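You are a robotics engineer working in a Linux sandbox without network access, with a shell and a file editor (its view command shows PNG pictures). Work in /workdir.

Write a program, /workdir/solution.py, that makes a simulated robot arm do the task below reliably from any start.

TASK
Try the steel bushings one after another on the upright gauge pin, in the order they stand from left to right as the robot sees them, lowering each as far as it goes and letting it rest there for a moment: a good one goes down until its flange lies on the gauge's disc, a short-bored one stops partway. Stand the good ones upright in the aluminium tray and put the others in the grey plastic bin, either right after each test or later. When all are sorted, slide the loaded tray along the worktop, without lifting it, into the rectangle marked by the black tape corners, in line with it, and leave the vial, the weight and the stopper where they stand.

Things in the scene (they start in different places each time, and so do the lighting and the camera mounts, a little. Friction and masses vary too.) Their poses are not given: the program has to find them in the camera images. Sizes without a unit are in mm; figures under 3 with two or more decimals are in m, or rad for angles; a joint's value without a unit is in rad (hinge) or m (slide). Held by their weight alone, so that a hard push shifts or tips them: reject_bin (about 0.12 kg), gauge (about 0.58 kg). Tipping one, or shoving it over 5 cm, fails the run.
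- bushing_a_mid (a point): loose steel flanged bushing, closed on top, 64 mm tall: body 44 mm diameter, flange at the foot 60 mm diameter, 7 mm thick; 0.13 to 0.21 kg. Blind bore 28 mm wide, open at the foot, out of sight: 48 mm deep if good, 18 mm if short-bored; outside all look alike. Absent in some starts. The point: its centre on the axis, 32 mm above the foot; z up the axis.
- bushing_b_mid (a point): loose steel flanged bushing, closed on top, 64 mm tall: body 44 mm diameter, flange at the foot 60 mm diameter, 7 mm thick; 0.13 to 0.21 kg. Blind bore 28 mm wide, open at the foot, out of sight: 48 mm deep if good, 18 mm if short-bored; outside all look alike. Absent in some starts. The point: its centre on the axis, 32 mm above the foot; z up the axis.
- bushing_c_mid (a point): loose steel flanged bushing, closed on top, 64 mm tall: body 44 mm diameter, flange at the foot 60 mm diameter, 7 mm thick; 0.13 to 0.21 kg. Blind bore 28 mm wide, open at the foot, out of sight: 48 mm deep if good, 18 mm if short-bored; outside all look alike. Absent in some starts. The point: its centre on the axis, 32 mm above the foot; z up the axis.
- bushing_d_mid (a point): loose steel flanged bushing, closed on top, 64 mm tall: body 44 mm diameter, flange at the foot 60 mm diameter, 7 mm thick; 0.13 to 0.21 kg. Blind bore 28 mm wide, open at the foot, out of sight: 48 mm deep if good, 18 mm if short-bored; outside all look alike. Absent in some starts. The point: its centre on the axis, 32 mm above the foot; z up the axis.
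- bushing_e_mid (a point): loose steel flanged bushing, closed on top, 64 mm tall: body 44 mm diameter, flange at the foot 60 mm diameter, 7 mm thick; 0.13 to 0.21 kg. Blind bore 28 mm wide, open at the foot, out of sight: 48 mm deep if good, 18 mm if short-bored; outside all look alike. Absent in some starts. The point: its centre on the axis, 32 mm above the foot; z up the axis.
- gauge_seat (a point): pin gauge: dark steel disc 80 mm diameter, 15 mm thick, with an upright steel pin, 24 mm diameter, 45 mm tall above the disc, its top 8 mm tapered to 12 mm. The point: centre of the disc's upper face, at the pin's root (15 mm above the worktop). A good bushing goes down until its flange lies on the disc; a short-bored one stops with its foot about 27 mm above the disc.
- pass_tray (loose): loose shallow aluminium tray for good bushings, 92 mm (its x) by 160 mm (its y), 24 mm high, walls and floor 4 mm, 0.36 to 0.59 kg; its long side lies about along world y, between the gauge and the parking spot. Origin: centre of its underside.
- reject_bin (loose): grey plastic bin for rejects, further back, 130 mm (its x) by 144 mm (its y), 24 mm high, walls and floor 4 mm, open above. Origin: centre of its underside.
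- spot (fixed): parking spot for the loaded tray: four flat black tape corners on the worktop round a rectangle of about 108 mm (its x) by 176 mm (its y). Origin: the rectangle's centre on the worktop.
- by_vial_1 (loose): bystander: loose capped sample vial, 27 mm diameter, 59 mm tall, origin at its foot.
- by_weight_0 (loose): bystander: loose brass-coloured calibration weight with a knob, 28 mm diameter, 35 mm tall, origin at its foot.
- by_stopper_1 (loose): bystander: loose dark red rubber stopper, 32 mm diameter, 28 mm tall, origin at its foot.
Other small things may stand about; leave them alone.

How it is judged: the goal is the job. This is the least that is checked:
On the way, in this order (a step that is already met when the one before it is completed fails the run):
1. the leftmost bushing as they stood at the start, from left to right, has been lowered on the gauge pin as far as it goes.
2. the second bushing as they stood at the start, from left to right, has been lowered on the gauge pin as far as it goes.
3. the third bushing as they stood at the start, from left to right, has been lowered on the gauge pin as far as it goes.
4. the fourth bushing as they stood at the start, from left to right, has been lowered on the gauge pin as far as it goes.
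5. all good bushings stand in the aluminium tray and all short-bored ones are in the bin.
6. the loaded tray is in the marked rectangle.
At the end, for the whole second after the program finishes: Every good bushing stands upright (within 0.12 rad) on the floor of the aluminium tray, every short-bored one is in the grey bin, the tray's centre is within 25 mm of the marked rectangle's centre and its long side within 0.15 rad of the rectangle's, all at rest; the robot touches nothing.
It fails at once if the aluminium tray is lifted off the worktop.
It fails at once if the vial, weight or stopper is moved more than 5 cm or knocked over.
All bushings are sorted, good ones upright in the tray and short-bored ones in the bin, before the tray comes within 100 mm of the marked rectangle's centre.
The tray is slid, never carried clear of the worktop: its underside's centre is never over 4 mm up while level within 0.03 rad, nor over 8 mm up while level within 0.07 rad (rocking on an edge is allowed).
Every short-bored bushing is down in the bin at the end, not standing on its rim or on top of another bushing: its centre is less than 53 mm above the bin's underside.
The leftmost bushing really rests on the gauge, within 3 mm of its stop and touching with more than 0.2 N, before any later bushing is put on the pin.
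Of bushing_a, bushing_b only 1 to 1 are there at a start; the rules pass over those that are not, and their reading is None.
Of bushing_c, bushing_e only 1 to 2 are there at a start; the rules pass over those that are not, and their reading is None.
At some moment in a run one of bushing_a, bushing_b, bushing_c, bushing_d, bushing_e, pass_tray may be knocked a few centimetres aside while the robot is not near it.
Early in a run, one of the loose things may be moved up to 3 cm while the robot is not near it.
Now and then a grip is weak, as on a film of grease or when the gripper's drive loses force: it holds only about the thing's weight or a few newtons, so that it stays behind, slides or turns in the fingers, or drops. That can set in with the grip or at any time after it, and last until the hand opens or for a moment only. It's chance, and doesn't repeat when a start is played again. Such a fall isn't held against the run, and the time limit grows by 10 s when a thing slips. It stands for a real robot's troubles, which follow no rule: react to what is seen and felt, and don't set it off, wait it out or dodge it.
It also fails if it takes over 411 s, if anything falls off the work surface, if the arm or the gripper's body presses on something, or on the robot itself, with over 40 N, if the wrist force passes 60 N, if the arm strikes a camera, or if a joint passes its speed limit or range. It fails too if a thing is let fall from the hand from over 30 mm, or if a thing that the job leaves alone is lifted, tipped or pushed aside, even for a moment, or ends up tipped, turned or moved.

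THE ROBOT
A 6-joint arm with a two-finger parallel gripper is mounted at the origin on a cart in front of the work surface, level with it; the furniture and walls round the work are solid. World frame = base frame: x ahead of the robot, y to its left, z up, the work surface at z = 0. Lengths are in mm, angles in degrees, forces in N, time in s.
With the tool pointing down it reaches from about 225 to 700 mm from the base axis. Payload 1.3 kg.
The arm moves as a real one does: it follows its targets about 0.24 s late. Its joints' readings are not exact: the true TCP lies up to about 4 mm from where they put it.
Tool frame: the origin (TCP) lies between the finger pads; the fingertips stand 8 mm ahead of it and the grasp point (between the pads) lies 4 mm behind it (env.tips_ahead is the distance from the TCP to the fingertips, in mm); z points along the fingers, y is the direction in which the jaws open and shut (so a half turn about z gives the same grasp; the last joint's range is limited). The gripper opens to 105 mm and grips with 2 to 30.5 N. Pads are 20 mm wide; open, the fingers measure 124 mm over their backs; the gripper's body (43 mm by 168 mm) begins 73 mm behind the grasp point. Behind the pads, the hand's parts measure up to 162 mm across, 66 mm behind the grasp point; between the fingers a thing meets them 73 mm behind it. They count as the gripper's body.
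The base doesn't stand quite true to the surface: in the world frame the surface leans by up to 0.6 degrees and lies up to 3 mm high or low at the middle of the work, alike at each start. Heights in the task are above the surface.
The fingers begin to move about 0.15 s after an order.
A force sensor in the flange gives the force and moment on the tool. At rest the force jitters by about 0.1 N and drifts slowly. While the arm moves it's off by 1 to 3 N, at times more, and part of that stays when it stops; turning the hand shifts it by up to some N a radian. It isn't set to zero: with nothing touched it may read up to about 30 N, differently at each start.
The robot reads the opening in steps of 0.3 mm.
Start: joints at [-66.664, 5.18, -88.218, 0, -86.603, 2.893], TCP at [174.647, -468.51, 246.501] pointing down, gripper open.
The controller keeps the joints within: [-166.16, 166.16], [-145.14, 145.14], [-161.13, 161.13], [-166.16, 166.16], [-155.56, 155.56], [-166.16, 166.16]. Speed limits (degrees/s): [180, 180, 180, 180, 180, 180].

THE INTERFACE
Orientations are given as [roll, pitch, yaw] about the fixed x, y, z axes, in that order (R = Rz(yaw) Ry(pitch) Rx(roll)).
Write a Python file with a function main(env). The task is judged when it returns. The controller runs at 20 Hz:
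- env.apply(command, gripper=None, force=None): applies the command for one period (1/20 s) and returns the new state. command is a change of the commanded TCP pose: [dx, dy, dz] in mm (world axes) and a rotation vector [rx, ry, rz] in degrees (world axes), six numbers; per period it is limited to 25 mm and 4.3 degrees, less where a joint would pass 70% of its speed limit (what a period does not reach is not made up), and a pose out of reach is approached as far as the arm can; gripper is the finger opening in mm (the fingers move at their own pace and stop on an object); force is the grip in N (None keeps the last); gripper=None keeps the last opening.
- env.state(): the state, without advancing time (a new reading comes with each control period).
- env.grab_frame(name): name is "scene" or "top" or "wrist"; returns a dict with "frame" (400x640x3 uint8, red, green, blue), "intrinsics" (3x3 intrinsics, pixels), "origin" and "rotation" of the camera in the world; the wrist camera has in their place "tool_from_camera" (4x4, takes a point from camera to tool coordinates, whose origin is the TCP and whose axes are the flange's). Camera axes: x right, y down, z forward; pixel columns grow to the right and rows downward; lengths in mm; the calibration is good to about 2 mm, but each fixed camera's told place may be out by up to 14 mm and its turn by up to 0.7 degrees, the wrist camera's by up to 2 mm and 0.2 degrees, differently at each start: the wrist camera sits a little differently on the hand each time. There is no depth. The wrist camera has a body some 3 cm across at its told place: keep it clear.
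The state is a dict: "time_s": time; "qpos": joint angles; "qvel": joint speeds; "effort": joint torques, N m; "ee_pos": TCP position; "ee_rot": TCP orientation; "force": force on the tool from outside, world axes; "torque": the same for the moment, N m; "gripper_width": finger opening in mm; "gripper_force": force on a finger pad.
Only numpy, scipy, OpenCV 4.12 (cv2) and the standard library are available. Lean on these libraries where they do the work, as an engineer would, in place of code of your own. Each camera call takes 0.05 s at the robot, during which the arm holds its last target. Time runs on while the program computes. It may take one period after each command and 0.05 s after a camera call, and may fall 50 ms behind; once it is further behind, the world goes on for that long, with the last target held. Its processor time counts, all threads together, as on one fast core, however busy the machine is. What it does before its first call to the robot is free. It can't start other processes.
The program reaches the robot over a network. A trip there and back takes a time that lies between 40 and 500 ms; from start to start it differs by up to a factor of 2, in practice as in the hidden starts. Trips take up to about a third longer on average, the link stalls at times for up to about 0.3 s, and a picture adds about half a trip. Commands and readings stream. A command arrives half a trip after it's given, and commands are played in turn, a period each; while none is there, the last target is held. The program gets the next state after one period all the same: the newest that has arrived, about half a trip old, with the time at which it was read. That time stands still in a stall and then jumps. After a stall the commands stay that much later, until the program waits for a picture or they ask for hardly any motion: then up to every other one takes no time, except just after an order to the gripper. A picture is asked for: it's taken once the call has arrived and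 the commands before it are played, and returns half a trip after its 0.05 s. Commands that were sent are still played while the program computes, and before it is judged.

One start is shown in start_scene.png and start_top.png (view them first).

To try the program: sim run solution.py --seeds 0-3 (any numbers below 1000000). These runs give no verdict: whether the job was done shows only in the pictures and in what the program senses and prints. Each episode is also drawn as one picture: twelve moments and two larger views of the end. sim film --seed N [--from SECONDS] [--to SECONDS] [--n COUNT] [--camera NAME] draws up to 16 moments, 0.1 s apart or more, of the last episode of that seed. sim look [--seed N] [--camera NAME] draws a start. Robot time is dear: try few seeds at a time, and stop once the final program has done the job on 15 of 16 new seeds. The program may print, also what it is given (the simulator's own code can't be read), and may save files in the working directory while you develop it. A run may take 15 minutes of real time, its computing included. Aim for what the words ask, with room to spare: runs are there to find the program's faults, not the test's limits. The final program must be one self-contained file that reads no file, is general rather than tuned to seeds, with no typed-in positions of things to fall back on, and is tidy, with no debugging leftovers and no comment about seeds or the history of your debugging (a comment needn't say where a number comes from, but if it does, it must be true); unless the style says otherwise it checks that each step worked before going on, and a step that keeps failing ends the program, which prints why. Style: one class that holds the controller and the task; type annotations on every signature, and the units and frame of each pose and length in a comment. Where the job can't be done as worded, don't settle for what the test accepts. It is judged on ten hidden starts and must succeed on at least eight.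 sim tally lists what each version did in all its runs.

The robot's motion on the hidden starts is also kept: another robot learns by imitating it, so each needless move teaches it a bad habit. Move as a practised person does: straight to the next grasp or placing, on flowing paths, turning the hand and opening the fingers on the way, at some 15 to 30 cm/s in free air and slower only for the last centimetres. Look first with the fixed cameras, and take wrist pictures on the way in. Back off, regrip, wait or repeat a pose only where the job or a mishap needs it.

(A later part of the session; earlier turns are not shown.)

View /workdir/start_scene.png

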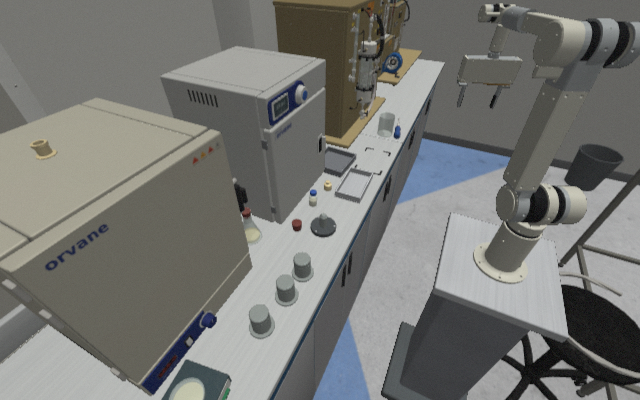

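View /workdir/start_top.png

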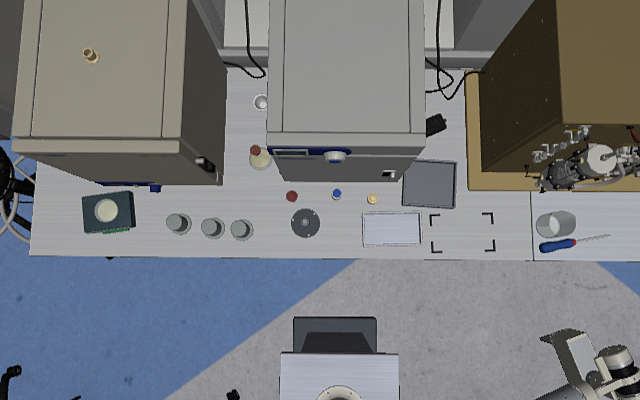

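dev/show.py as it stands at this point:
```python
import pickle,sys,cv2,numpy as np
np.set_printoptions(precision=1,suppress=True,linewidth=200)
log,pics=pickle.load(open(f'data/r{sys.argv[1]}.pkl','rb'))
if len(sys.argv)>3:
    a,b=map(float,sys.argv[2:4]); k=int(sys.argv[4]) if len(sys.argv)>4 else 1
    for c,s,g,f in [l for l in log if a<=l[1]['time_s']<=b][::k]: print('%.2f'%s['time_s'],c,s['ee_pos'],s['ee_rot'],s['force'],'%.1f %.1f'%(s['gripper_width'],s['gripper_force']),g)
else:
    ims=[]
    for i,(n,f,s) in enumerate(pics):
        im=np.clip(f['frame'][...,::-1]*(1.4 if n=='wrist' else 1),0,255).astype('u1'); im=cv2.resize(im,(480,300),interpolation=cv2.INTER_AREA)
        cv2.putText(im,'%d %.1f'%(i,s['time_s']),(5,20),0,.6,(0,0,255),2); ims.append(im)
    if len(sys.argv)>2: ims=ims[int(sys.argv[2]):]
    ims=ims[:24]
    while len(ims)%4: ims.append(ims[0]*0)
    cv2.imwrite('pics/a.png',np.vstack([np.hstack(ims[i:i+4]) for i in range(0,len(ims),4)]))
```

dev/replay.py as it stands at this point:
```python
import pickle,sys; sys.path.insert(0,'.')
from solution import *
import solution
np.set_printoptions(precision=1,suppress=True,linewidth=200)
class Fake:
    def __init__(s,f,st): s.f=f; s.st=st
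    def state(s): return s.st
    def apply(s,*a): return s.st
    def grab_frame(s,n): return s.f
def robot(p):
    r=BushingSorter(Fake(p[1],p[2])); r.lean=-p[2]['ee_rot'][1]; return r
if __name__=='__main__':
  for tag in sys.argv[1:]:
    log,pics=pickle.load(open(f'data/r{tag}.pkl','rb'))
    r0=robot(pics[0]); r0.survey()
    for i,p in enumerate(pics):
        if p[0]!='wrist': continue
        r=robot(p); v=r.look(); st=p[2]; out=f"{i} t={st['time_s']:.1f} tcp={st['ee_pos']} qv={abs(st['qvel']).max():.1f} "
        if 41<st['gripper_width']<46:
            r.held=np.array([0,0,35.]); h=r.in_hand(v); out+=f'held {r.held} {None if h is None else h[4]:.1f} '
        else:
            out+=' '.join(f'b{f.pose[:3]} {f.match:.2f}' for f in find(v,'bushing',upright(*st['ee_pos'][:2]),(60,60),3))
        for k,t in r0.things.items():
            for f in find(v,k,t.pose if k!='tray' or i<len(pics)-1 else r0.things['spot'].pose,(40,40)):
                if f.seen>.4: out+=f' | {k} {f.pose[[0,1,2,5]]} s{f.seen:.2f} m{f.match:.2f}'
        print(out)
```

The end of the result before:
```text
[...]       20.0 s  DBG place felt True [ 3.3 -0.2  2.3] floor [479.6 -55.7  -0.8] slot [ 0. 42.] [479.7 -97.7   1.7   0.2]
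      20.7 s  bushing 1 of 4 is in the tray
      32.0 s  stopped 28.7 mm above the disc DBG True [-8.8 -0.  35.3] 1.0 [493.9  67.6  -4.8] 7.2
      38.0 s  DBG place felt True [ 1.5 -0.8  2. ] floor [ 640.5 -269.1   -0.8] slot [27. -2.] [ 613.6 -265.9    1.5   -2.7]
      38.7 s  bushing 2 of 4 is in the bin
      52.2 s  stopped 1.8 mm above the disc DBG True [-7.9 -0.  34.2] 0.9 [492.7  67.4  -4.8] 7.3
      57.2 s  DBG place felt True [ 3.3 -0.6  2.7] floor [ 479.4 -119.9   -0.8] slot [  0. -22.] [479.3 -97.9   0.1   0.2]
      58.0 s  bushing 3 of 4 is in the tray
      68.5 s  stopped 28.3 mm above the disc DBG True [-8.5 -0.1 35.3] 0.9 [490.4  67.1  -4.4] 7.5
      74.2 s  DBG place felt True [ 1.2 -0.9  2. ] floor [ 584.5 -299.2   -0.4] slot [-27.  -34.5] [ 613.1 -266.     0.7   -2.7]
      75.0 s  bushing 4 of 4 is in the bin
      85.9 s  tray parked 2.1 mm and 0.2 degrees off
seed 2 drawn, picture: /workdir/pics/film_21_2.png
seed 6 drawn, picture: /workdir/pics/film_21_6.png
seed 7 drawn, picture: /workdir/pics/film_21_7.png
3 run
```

```bash
cd /workdir; python3 dev/show.py 4283; python3 dev/replay.py 4283 | cut -c1-200; python3 dev/show.py 4283 26 41 2 | cut -c1-120
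```

View /workdir/pics/a.png

```text
1 t=5.2 tcp=[478.2 431.9 103.1] qv=0.6 b[501.9 439.   -3. ] 0.98
2 t=10.5 tcp=[469.1  78.4 120.8] qv=0.3 held [-9.   1.2 35.6] 0.8 
3 t=12.8 tcp=[482.   82.   76.6] qv=0.6 held [ 4.2  1.1 21.5] -0.5 
4 t=16.0 tcp=[ 555.3 -273.9  121.7] qv=0.7 held [-9.1  1.  35.7] 0.9  | spot [ 479.7 -337.2   -1.2   -2. ] s0.42 m1.00 | bin [ 615.5 -263.8    1.3    3.6] s0.64 m0.98
5 t=23.6 tcp=[467.8 340.8 103.5] qv=0.8 b[488.3 347.   -3.8] 1.00
6 t=28.6 tcp=[463.6  75.9 120.8] qv=0.3 held [-6.9  1.2 34.7] 0.3 
7 t=30.8 tcp=[475.4  80.1  71.5] qv=0.4 held [-5.7  1.2 30.9] 0.2 
8 t=34.0 tcp=[ 550.6 -275.6  121.6] qv=0.7 held [-2.6  1.  29.6] 0.1  | bin [ 618.  -257.3    1.3    5.7] s0.69 m0.82
9 t=43.3 tcp=[443.6 267.6 103.4] qv=0.8 b[459.9 272.7  -3.4] 0.99
10 t=47.9 tcp=[461.2  75.5 120.8] qv=0.4 held [-7.6  1.2 34.5] 0.4 
11 t=53.9 tcp=[477.5  80.7  44.2] qv=0.1 held [-6.4  1.2 30.5] 0.8 
12 t=56.3 tcp=[459.3 -64.9 120.5] qv=0.2 held [-5.8  1.3 30.3] 0.4  | gauge [472.3  80.9  -4.9   0. ] s1.00 m0.88 | tray [ 473.9 -101.6    1.7   -0.6] s0.64 m1.00
13 t=61.6 tcp=[445.7 174.9 103.2] qv=0.6 b[461.4 178.1  -2.4] 0.98 | gauge [473.7  77.6  -4.1   0. ] s0.52 m0.94
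14 t=66.0 tcp=[461.4  75.6 120.5] qv=0.2 held [-8.1  1.2 35.3] 0.8 
15 t=68.3 tcp=[474.7  80.9  76.2] qv=0.3 held [ 4.6  1.2 22.1] -0.7 
16 t=71.5 tcp=[ 553.2 -268.7  121.8] qv=0.8 held [-8.2  0.9 35.5] 0.9  | bin [ 612.6 -259.     1.5    4.1] s0.62 m0.84
17 t=77.8 tcp=[ 461.7 -179.8  120.4] qv=0.6  | tray [ 471.5 -100.    -0.2   -0.7] s0.93 m0.88 | spot [ 477.7 -336.6   -0.7   -2.1] s0.62 m0.98 | bin [ 611.  -258.7    1.4    4. ] s0.49 m0.79
18 t=84.4 tcp=[ 474.6 -414.6  117. ] qv=0.0  | spot [ 477.4 -335.7   -0.    -2. ] s0.99 m0.72
19 t=85.9 tcp=[ 447.7 -336.   160.1] qv=0.3 b[ 483.2 -294.5    4.1] 0.96 | tray [ 479.4 -336.     2.8   -1.8] s0.94 m0.94 | spot [ 475.7 -335.2   -2.2   -1.8] s1.00 m0.78 | bin [ 610.2 -258.9    4.2  
26.01 [488.3 347.   51.1] [488.4 347.1  32.6] [-180.  -12.   38.] [-8.6 10.   1.7] 42.8 22.0 0.0
26.17 [488.3 347.   67.4] [488.4 347.1  32.6] [-180.  -12.   38.] [-8.6  9.7  1.8] 42.8 22.0 0.0
26.27 [488.3 347.   84.4] [488.2 347.   32.6] [-180.  -12.   38.] [-7.8  9.4  2.1] 42.8 22.0 0.0
26.35 [488.3 347.   99.5] [487.6 346.5  32.5] [-180.   -11.8   38. ] [-7.8  9.9  2.6] 42.8 22.0 0.0
26.43 [488.2 346.2 113.9] [485.9 345.2  33.1] [-180.   -11.4   38. ] [-8.9  9.6 -2.2] 42.8 22.0 0.0
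26.57 [487.3 336.6 123.2] [484.6 344.2  42.2] [-180.   -11.2   38. ] [-8.4  8.8 -2. ] 42.8 22.0 0.0
26.67 [485.1 312.8 124.4] [486.1 345.4  57.3] [-180.   -11.5   38. ] [-9.2  9.1 -2.1] 42.8 22.0 0.0
26.76 [482.3 282.1 121.6] [487.6 346.5  73. ] [-180.   -11.8   38. ] [-8.2  9.6 -0.3] 42.8 22.0 0.0
26.87 [479.7 254.  120.3] [488.3 347.1  90.3] [-180.  -12.   38.] [-8.9  8.8 -0.9] 42.8 22.0 0.0
26.94 [477.3 228.2 120.3] [488.4 346.1 101.2] [-180.  -12.   38.] [-8.5  9.1 -2. ] 42.8 22.0 0.0
27.02 [474.9 202.3 120.3] [488.8 341.5 111.8] [179.9 -12.2  38.1] [-9.1  9.7 -0.9] 42.8 22.0 0.0
27.17 [472.6 176.5 120.3] [488.9 320.4 123. ] [179.9 -12.5  38.1] [-7.7 10.5  0.1] 42.8 22.0 0.0
27.21 [470.2 150.7 120.3] [488.  310.8 123.8] [179.9 -12.4  38.1] [-10.1   8.7  -0.8] 42.8 22.0 0.0
27.29 [467.8 124.9 120.3] [485.8 289.5 124. ] [179.9 -12.2  38.1] [-8.8  8.5 -0.1] 42.8 22.0 0.0
27.46 [465.4  99.  120.3] [481.9 245.9 123.9] [179.9 -12.1  38.1] [-9.3  9.8 -1.7] 42.8 22.0 0.0
27.57 [463.4  77.1 120.3] [479.5 217.8 124. ] [179.9 -12.2  38.1] [-8.8  9.7 -2.2] 42.8 22.0 0.0
27.67 [462.5  68.1 120.3] [477.6 192.  124. ] [179.9 -12.3  38.1] [-7.3  9.3 -1.1] 42.8 22.0 0.0
27.75 [462.8  70.9 120.3] [475.8 170.4 124.1] [179.8 -12.3  38.1] [-9.6  8.7 -1. ] 42.8 22.0 0.0
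27.87 [463.2  75.2 120.3] [473.  140.1 124. ] [179.8 -12.3  38.1] [-8.8  8.7 -1.9] 42.8 22.0 0.0
27.97 [463.3  75.8 120.3] [470.7 114.9 124. ] [179.8 -12.3  38. ] [-8.9  7.9 -1. ] 42.8 22.0 0.0
28.05 [463.3  75.8 120.3] [468.9  96.8 123.9] [179.8 -12.3  38. ] [-8.8  8.1 -0.7] 42.8 22.0 0.0
28.62 [463.4  75.8 120.1] [463.5  75.9 120.7] [180. -12.  38.] [-8.2  9.1 -1.5] 42.8 22.0 0.0
28.72 [465.8  76.6 117.1] [463.3  75.9 120.5] [180. -12.  38.] [-8.6  9.  -1.7] 42.8 22.0 0.0
28.81 [471.4  78.6 109.7] [463.3  75.9 120.5] [180. -12.  38.] [-8.4  9.  -1.3] 42.8 22.0 0.0
28.92 [476.5  80.3  99.9] [463.2  75.9 120.4] [180. -12.  38.] [-8.3  8.8 -1.6] 42.8 22.0 0.0
28.99 [477.5  80.7  90.9] [463.2  75.9 120.4] [180. -12.  38.] [-8.6  8.8 -1.2] 42.8 22.0 0.0
29.07 [476.3  80.3  83.1] [463.8  76.  120.4] [180.  -12.1  38. ] [-8.8  9.4 -1. ] 42.8 22.0 0.0
29.22 [475.8  80.1  77.5] [466.4  76.3 114.4] [180.  -12.   37.9] [-8.6  9.  -0.9] 42.8 22.0 0.0
29.31 [475.8  80.1  74. ] [470.4  77.1 108.2] [-180.   -12.    37.8] [-9.4  9.5 -0.6] 42.8 22.0 0.0
29.43 [475.8  80.1  71.3] [474.2  78.6  98.9] [-180.   -12.    37.9] [-8.8  9.4 -0.3] 42.8 22.0 0.0
29.50 [475.8  80.1  70. ] [476.4  79.4  94. ] [180.  -12.1  37.9] [-8.9  8.9 -0.1] 42.8 22.0 0.0
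29.62 [475.8  80.1  70.5] [477.9  80.1  87.3] [179.9 -12.2  38. ] [-8.1  8.8 -1.1] 42.8 22.0 0.0
29.69 [475.8  80.1  71.1] [477.3  80.1  82.7] [179.9 -12.1  38. ] [-8.8  8.  -0.9] 42.8 22.0 0.0
29.78 [475.8  80.1  71.2] [476.6  80.1  78.3] [180.  -12.1  38. ] [-8.8  8.8 -0.3] 42.8 22.0 0.0
29.84 [475.8  80.1  71.2] [476.4  80.1  76.1] [180.  -12.1  38. ] [-8.9  9.  -0.7] 42.8 22.0 0.0
30.02 [475.8  80.1  71.2] [477.5  80.5  74. ] [179.9 -12.2  38. ] [-9.4  9.9  3.8] 42.8 22.0 0.0
30.12 [475.8  80.1  71.2] [477.3  80.4  73.1] [179.9 -12.2  38. ] [-8.6  9.1  3.6] 42.8 22.0 0.0
30.20 [475.8  80.1  72.9] [477.1  80.3  72.6] [179.9 -12.2  38. ] [-8.6  8.9  3.2] 42.8 22.0 0.0
30.26 [475.8  80.1  72.9] [476.9  80.3  72.4] [179.9 -12.1  38. ] [-8.4  8.6  3.8] 42.8 22.0 0.0
30.84 [475.8  80.1  73. ] [475.3  80.1  71.5] [-179.9  -11.9   38. ] [-7.5  9.3  3. ] 42.8 22.0 0.0
30.96 [475.8  80.1  73.8] [475.2  80.1  71.5] [-179.9  -11.9   38. ] [-7.7  9.3  3.3] 42.8 22.0 0.0
31.07 [475.8  80.1  76.1] [475.1  80.1  71.4] [-179.9  -11.9   38. ] [-8.3  9.2  3.4] 42.8 22.0 0.0
31.12 [475.8  80.1  80.6] [475.1  80.1  71.4] [-179.9  -11.9   38. ] [-8.2  9.3  3.3] 42.8 22.0 0.0
31.23 [475.8  80.1  90.5] [475.1  80.1  71.4] [-179.9  -11.9   38. ] [-8.3  9.1  3.3] 42.8 22.0 0.0
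31.38 [475.8  80.1 105.3] [474.5  80.1  71.5] [-179.9  -11.8   38. ] [-8.6  9.7  1.7] 42.8 22.0 0.0
31.43 [475.8  79.3 120.3] [474.2  80.   71.5] [-179.8  -11.7   38. ] [-8.4  9.1 -0.9] 42.8 22.0 0.0
31.52 [476.1  69.5 128.8] [473.7  80.   72.3] [-179.8  -11.7   38. ] [-9.2  8.5 -0.9] 42.8 22.0 0.0
31.65 [476.9  45.3 129.4] [472.7  79.6  75.8] [-179.8  -11.6   38. ] [-8.   8.6 -2.1] 42.8 22.0 0.0
31.77 [477.9  14.1 126.2] [473.4  79.9  86.6] [-179.8  -11.7   38. ] [-9.5  8.5 -2.4] 42.8 22.0 0.0
31.88 [478.8 -14.5 124.4] [474.7  80.2  99.5] [-179.9  -11.9   38.1] [-8.9  8.9 -0.8] 42.8 22.0 0.0
31.95 [479.6 -40.8 123.9] [475.6  79.4 109.6] [-180.   -12.    38.4] [-10.1   9.9  -1.2] 42.8 22.0 0.0
32.02 [480.5 -67.  123.3] [476.3  75.3 117. ] [179.9 -12.   39.2] [-9.7 11.4 -0. ] 42.8 22.0 0.0
32.16 [481.3 -93.3 122.8] [477.4  54.1 125.6] [179.8 -12.   42.6] [-8.3 10.6 -1.7] 42.8 22.0 0.0
32.26 [ 482.1 -119.6  122.2] [479.1  30.4 129.1] [179.6 -12.1  46.2] [-9.   8.5 -1.2] 42.8 22.0 0.0
32.36 [ 483.  -145.8  121.7] [480.2   4.4 129.4] [179.5 -12.   50.2] [-8.6  8.3  1.2] 42.8 22.0 0.0
32.44 [ 483.8 -172.1  121.1] [481.  -17.5 129. ] [179.5 -12.   53.5] [-9.7  9.3 -0.7] 42.8 22.0 0.0
32.57 [ 485.2 -198.2  120.6] [482.  -48.8 128.4] [179.5 -11.9  58.3] [-9.1  8.1 -1.1] 42.8 22.0 0.0
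32.67 [ 492.7 -221.8  120.2] [482.9 -75.9 128. ] [179.5 -11.8  62.6] [-7.9  8.4 -1.4] 42.8 22.0 0.0
32.75 [ 510.  -241.5  120.2] [483.6 -95.  127.8] [179.5 -11.8  65.6] [-9.6  7.6 -1.6] 42.8 22.0 0.0
32.88 [ 532.1 -259.3  120.3] [ 484.8 -127.3  127.3] [179.5 -11.7  70.6] [-7.6  8.5 -0.9] 42.8 22.0 0.0
32.98 [ 549.5 -274.9  120.3] [ 486. -153.  127.] [179.5 -11.8  74.6] [-8.7  8.  -1.9] 42.8 22.0 0.0
33.08 [ 556.  -281.6  120.3] [ 488.1 -178.7  126.8] [179.5 -11.7  78.8] [-8.   7.4 -0. ] 42.8 22.0 0.0
33.14 [ 554.  -279.5  120.3] [ 491.6 -195.   126.9] [179.5 -11.7  81.7] [-9.3  7.2 -1.6] 42.8 22.0 0.0
33.24 [ 550.9 -276.3  120.3] [ 501.9 -217.6  127.4] [179.5 -11.6  86.3] [-8.7  6.8  0.3] 42.8 22.0 0.0
33.38 [ 550.5 -275.9  120.3] [ 523.4 -244.5  128.4] [179.5 -11.6  92.8] [-9.3  6.  -1.1] 42.8 22.0 0.0
33.47 [ 550.5 -275.9  120.3] [ 537.8 -259.7  128.2] [179.5 -11.6  96.7] [-7.5  5.9 -0.8] 42.8 22.0 0.0
34.02 [ 550.8 -276.   120.3] [ 550.6 -275.6  121.4] [179.9 -12.  101. ] [-7.5  6.5 -0. ] 42.8 22.0 0.0
34.14 [ 554.4 -277.9  119.4] [ 550.4 -275.7  120.7] [180. -12. 101.] [-7.   6.6 -0.2] 42.8 22.0 0.0
34.23 [ 563.3 -282.5  117.4] [ 550.3 -275.7  120.5] [-180.  -12.  101.] [-6.9  6.3 -0.6] 42.8 22.0 0.0
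34.33 [ 574.9 -288.4  114.8] [ 550.3 -275.8  120.3] [-180.  -12.  101.] [-7.   6.4 -0.4] 42.8 22.0 0.0
34.44 [ 585.5 -293.9  112.4] [ 550.7 -276.   120.4] [180. -12. 101.] [-6.7  6.7 -0.7] 42.8 22.0 0.0
34.52 [ 593.7 -298.1  109.1] [ 551.9 -276.6  120.3] [180. -12. 101.] [-7.3  6.6 -0.9] 42.8 22.0 0.0
34.61 [ 597.1 -299.8  102. ] [ 554.8 -278.2  119.8] [180.  -12.  101.1] [-8.1  7.  -1.3] 42.8 22.0 0.0
34.73 [ 596.1 -299.3   91.7] [ 563.5 -282.9  118.1] [179.9 -12.  101.1] [-8.2  6.6 -0.7] 42.8 22.0 0.0
34.83 [ 594.4 -298.5   80.9] [ 571.8 -287.4  116.2] [179.9 -12.  101.1] [-8.   6.4 -1.9] 42.8 22.0 0.0
34.90 [ 594.2 -298.4   71.1] [ 578.4 -290.9  114.5] [179.9 -12.  101.1] [-7.2  7.  -0.8] 42.8 22.0 0.0
35.04 [ 594.2 -298.4   61.6] [ 589.1 -296.7  109.5] [179.9 -11.9 101. ] [-7.5  6.1  0.8] 42.8 22.0 0.0
35.12 [ 594.2 -298.4   52. ] [ 592.  -298.3  104.2] [180. -12. 101.] [-8.2  7.2 -0.3] 42.8 22.0 0.0
35.24 [ 594.2 -298.4   43.3] [ 594.4 -299.6   95. ] [179.9 -11.9 100.9] [-7.   6.8 -0.3] 42.8 22.0 0.0
35.34 [ 594.2 -298.4   37.3] [ 595.3 -300.2   87.1] [179.8 -11.8 100.9] [-7.6  6.6 -0.6] 42.8 22.0 0.0
35.41 [ 594.2 -298.4   33.9] [ 594.9 -300.    80.9] [179.9 -11.9 100.9] [-6.8  6.4 -1.1] 42.8 22.0 0.0
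35.54 [ 594.2 -298.4   31.5] [ 594.3 -299.7   68.1] [180.  -11.9 100.9] [-7.6  6.2 -1.4] 42.8 22.0 0.0
35.63 [ 594.2 -298.4   30.2] [ 594.2 -299.3   59.4] [180.  -11.9 100.9] [-8.   5.5  0. ] 42.8 22.0 0.0
35.70 [ 594.2 -298.4   30.6] [ 594.1 -299.1   53.3] [-180.  -12.  101.] [-7.8  6.4 -1.1] 42.8 22.0 0.0
35.79 [ 594.2 -298.4   31.3] [ 594.  -298.8   46. ] [-180.  -12.  101.] [-7.7  6.5 -1.7] 42.8 22.0 0.0
35.93 [ 594.2 -298.4   31.4] [ 594.1 -298.5   38.2] [-180.  -12.  101.] [-7.7  5.9 -1.3] 42.8 22.0 0.0
36.03 [ 594.2 -298.4   31.4] [ 594.5 -298.5   35.7] [180. -12. 101.] [-9.2  6.8  3.2] 42.8 22.0 0.0
36.13 [ 594.2 -298.4   31.4] [ 595.  -298.9   34.7] [179.9 -11.9 101. ] [-9.1  6.7  3.5] 42.8 22.0 0.0
36.24 [ 594.2 -298.4   31.4] [ 595.1 -298.9   33.4] [179.9 -11.9 101. ] [-8.   5.6  3.4] 42.8 22.0 0.0
36.34 [ 594.2 -298.4   31.4] [ 595.1 -298.9   32.8] [179.9 -11.9 101. ] [-7.6  5.3  2.6] 42.8 22.0 0.0
36.39 [ 594.2 -298.4   31.4] [ 595.  -298.9   32.6] [179.9 -11.9 101. ] [-7.3  5.2  2.7] 42.8 22.0 0.0
36.40 [ 594.2 -298.4   31.4] [ 595.  -298.9   32.6] [179.9 -11.9 101. ] [-7.1  5.1  2.8] 42.8 22.0 0.0
36.63 [ 594.2 -298.4   31.4] [ 594.7 -298.5   31.8] [179.9 -12.  101. ] [-6.6  5.6  2.8] 42.8 22.0 0.0
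36.73 [ 594.2 -298.4   31.4] [ 594.6 -298.4   31.6] [179.9 -12.  101. ] [-6.4  5.5  3. ] 42.8 22.0 0.0
36.84 [ 594.2 -298.4   31.4] [ 594.5 -298.4   31.5] [180. -12. 101.] [-6.3  5.6  3. ] 42.8 22.0 0.0
36.94 [ 594.2 -298.4   31.4] [ 594.5 -298.3   31.5] [180. -12. 101.] [-6.8  5.8  3.2] 42.8 22.0 0.0
37.03 [ 594.2 -298.4   31.4] [ 594.5 -298.3   31.4] [180. -12. 101.] [-6.4  5.7  3.1] 42.8 22.0 0.0
37.12 [ 594.2 -298.4   31.4] [ 594.5 -298.3   31.4] [180. -12. 101.] [-6.   5.5  3. ] 42.8 22.0 0.0
37.23 [ 594.2 -298.4   31.4] [ 594.5 -298.3   31.4] [180. -12. 101.] [-6.2  5.6  3.1] 42.8 22.0 0.0
37.34 [ 594.2 -298.4   31.4] [ 594.5 -298.3   31.4] [180. -12. 101.] [-6.2  5.6  2.9] 42.8 22.0 0.0
37.42 [ 594.2 -298.4   31.4] [ 594.5 -298.3   31.4] [180. -12. 101.] [-6.5  5.7  2.9] 42.8 22.0 0.0
37.53 [ 594.2 -298.4   31.4] [ 594.5 -298.3   31.4] [180. -12. 101.] [-6.2  5.6  2.9] 42.8 22.0 0.0
37.62 [ 594.2 -298.4   31.4] [ 594.5 -298.3   31.4] [180. -12. 101.] [-6.4  5.7  2.9] 42.8 22.0 0.0
37.73 [ 594.2 -298.4   31.4] [ 594.5 -298.3   31.4] [180. -12. 101.] [-6.   5.8  3.1] 42.8 22.0 0.0
37.83 [ 594.2 -298.4   31.4] [ 594.3 -298.3   31.4] [180. -12. 101.] [-6.   5.6  2.6] 42.8 22.0 0.0
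37.92 [ 594.2 -298.4   31.3] [ 594.2 -298.2   31.3] [180. -12. 101.] [-6.2  5.8  2.9] 42.8 22.0 0.0
38.02 [ 594.2 -298.4   29.9] [ 594.2 -298.2   31.3] [180. -12. 101.] [-6.2  6.   3.1] 42.8 22.0 0.0
38.13 [ 594.2 -298.4   27.7] [ 594.2 -298.2   31.3] [180. -12. 101.] [-6.2  5.8  3.2] 42.8 22.0 0.0
38.23 [ 594.2 -298.4   26.6] [ 594.2 -298.2   31.3] [180. -12. 101.] [-6.1  5.6  2.8] 42.8 22.0 0.0
38.34 [ 594.2 -298.4   27. ] [ 594.2 -298.2   31.3] [180. -12. 101.] [-6.2  5.7  2.9] 42.8 22.0 0.0
38.44 [ 594.2 -298.4   27.4] [ 594.1 -298.2   30.9] [-180.  -12.  101.] [-6.3  5.9  3.6] 42.8 22.0 0.0
38.54 [ 594.2 -298.4   27.4] [ 594.1 -298.2   30.9] [-180.  -12.  101.] [-7.4  6.6  7.9] 42.8 22.0 0.0
38.63 [ 594.2 -298.4   30.7] [ 594.2 -298.2   30.9] [-180.  -12.  101.] [-8.8  7.  10.7] 42.8 22.0 0.0
38.73 [ 594.2 -298.4   30.7] [ 594.2 -298.2   30.8] [-180.  -12.  101.] [-9.7  7.3 11.5] 42.8 22.0 57.0
38.83 [ 594.2 -298.4   30.7] [ 594.2 -298.2   30.8] [-180.  -12.  101.] [-9.9  7.5 11.8] 42.8 22.0 57.0
38.94 [ 594.2 -298.4   30.7] [ 594.2 -298.2   30.8] [-180.  -12.  101.] [-10.    7.8  11.7] 42.8 22.0 57.0
39.03 [ 594.2 -298.4   30.7] [ 594.2 -298.2   30.8] [-180.  -12.  101.] [-10.    7.7  11.8] 42.8 22.0 57.0
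39.14 [ 594.2 -298.4   30.7] [ 593.8 -298.    29.4] [-179.9  -12.1  101. ] [-7.7  6.6  1.7] 47.5 0.0 57.0
39.24 [ 594.2 -298.4   30.8] [ 593.9 -297.5   28.8] [-179.9  -12.1  101. ] [-6.1  6.6  2. ] 55.9 0.7 57.0
39.34 [ 594.2 -298.4   31.7] [ 593.8 -297.5   28.8] [-179.9  -12.1  101. ] [-6.5  6.7  2. ] 56.7 0.7 57.0
39.44 [ 594.2 -298.4   33.9] [ 593.8 -297.5   28.8] [-179.9  -12.1  101. ] [-6.3  6.7  2.1] 57.0 0.7 57.0
39.52 [ 594.2 -298.4   38.6] [ 593.8 -297.5   28.8] [-179.9  -12.1  101. ] [-6.2  6.5  2.2] 57.0 0.8 57.0
39.63 [ 594.2 -298.4   49.1] [ 593.6 -297.5   28.8] [-179.9  -12.1  101. ] [-6.9  6.7  1.8] 57.0 0.7 57.0
39.74 [ 594.2 -298.4   65. ] [ 593.4 -297.5   28.8] [-179.9  -12.1  101. ] [-6.7  6.2  1.4] 57.0 0.7 57.0
39.83 [ 594.2 -298.4   81.7] [ 593.1 -297.5   28.8] [-179.8  -12.2  101. ] [-6.4  6.   1.4] 57.0 0.6 57.0
39.88 [ 593.6 -297.8   96. ] [ 592.8 -297.3   28.8] [-179.7  -12.2  101. ] [-6.3  6.3  0.9] 57.0 0.5 57.0
39.98 [ 586.2 -291.3  105.2] [ 592.  -297.    29.6] [-179.6  -12.3  101. ] [-6.8  6.1 -0.4] 57.0 0.3 57.0
40.14 [ 567.9 -275.3  106.4] [ 592.8 -297.4   43. ] [-179.7  -12.2  101. ] [-7.7  6.6  1.1] 57.0 0.0 68.0
40.23 [ 544.3 -254.5  103.6] [ 593.7 -297.9   55.5] [-179.8  -12.1  101. ] [-7.6  6.3  1.2] 57.0 0.0 68.0
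40.31 [ 522.7 -235.5  102.3] [ 594.2 -298.2   66.9] [-179.9  -12.   101. ] [-8.5  6.3  1.4] 57.0 0.0 68.0
40.40 [ 502.9 -218.   102.3] [ 594.2 -298.1   80.4] [180.  -12.  100.9] [-7.7  5.7  0.1] 57.0 0.0 68.0
40.49 [ 485.6 -199.2  102.3] [ 592.3 -297.    93.2] [179.8 -11.7 100.3] [-6.2  4.9  1.7] 57.0 0.0 68.0
40.61 [ 477.2 -175.5  102.3] [ 580.9 -288.   102.9] [179.7 -11.7  98.3] [-5.9  6.   1.7] 59.5 0.0 68.0
40.67 [ 476.7 -147.6  102.3] [ 570.6 -278.9  105.1] [179.8 -11.7  96.6] [-7.2  5.5  2.4] 65.9 0.0 68.0
40.75 [ 477.2 -119.2  102.3] [ 557.  -266.6  106.2] [179.8 -11.8  94.3] [-8.4  6.4 -0.4] 67.6 0.0 68.0
40.94 [475.2 -92.1 102.3] [ 519.7 -232.8  107.2] [179.8 -11.8  88.2] [-7.2  5.6  0.3] 68.1 0.0 68.0
```

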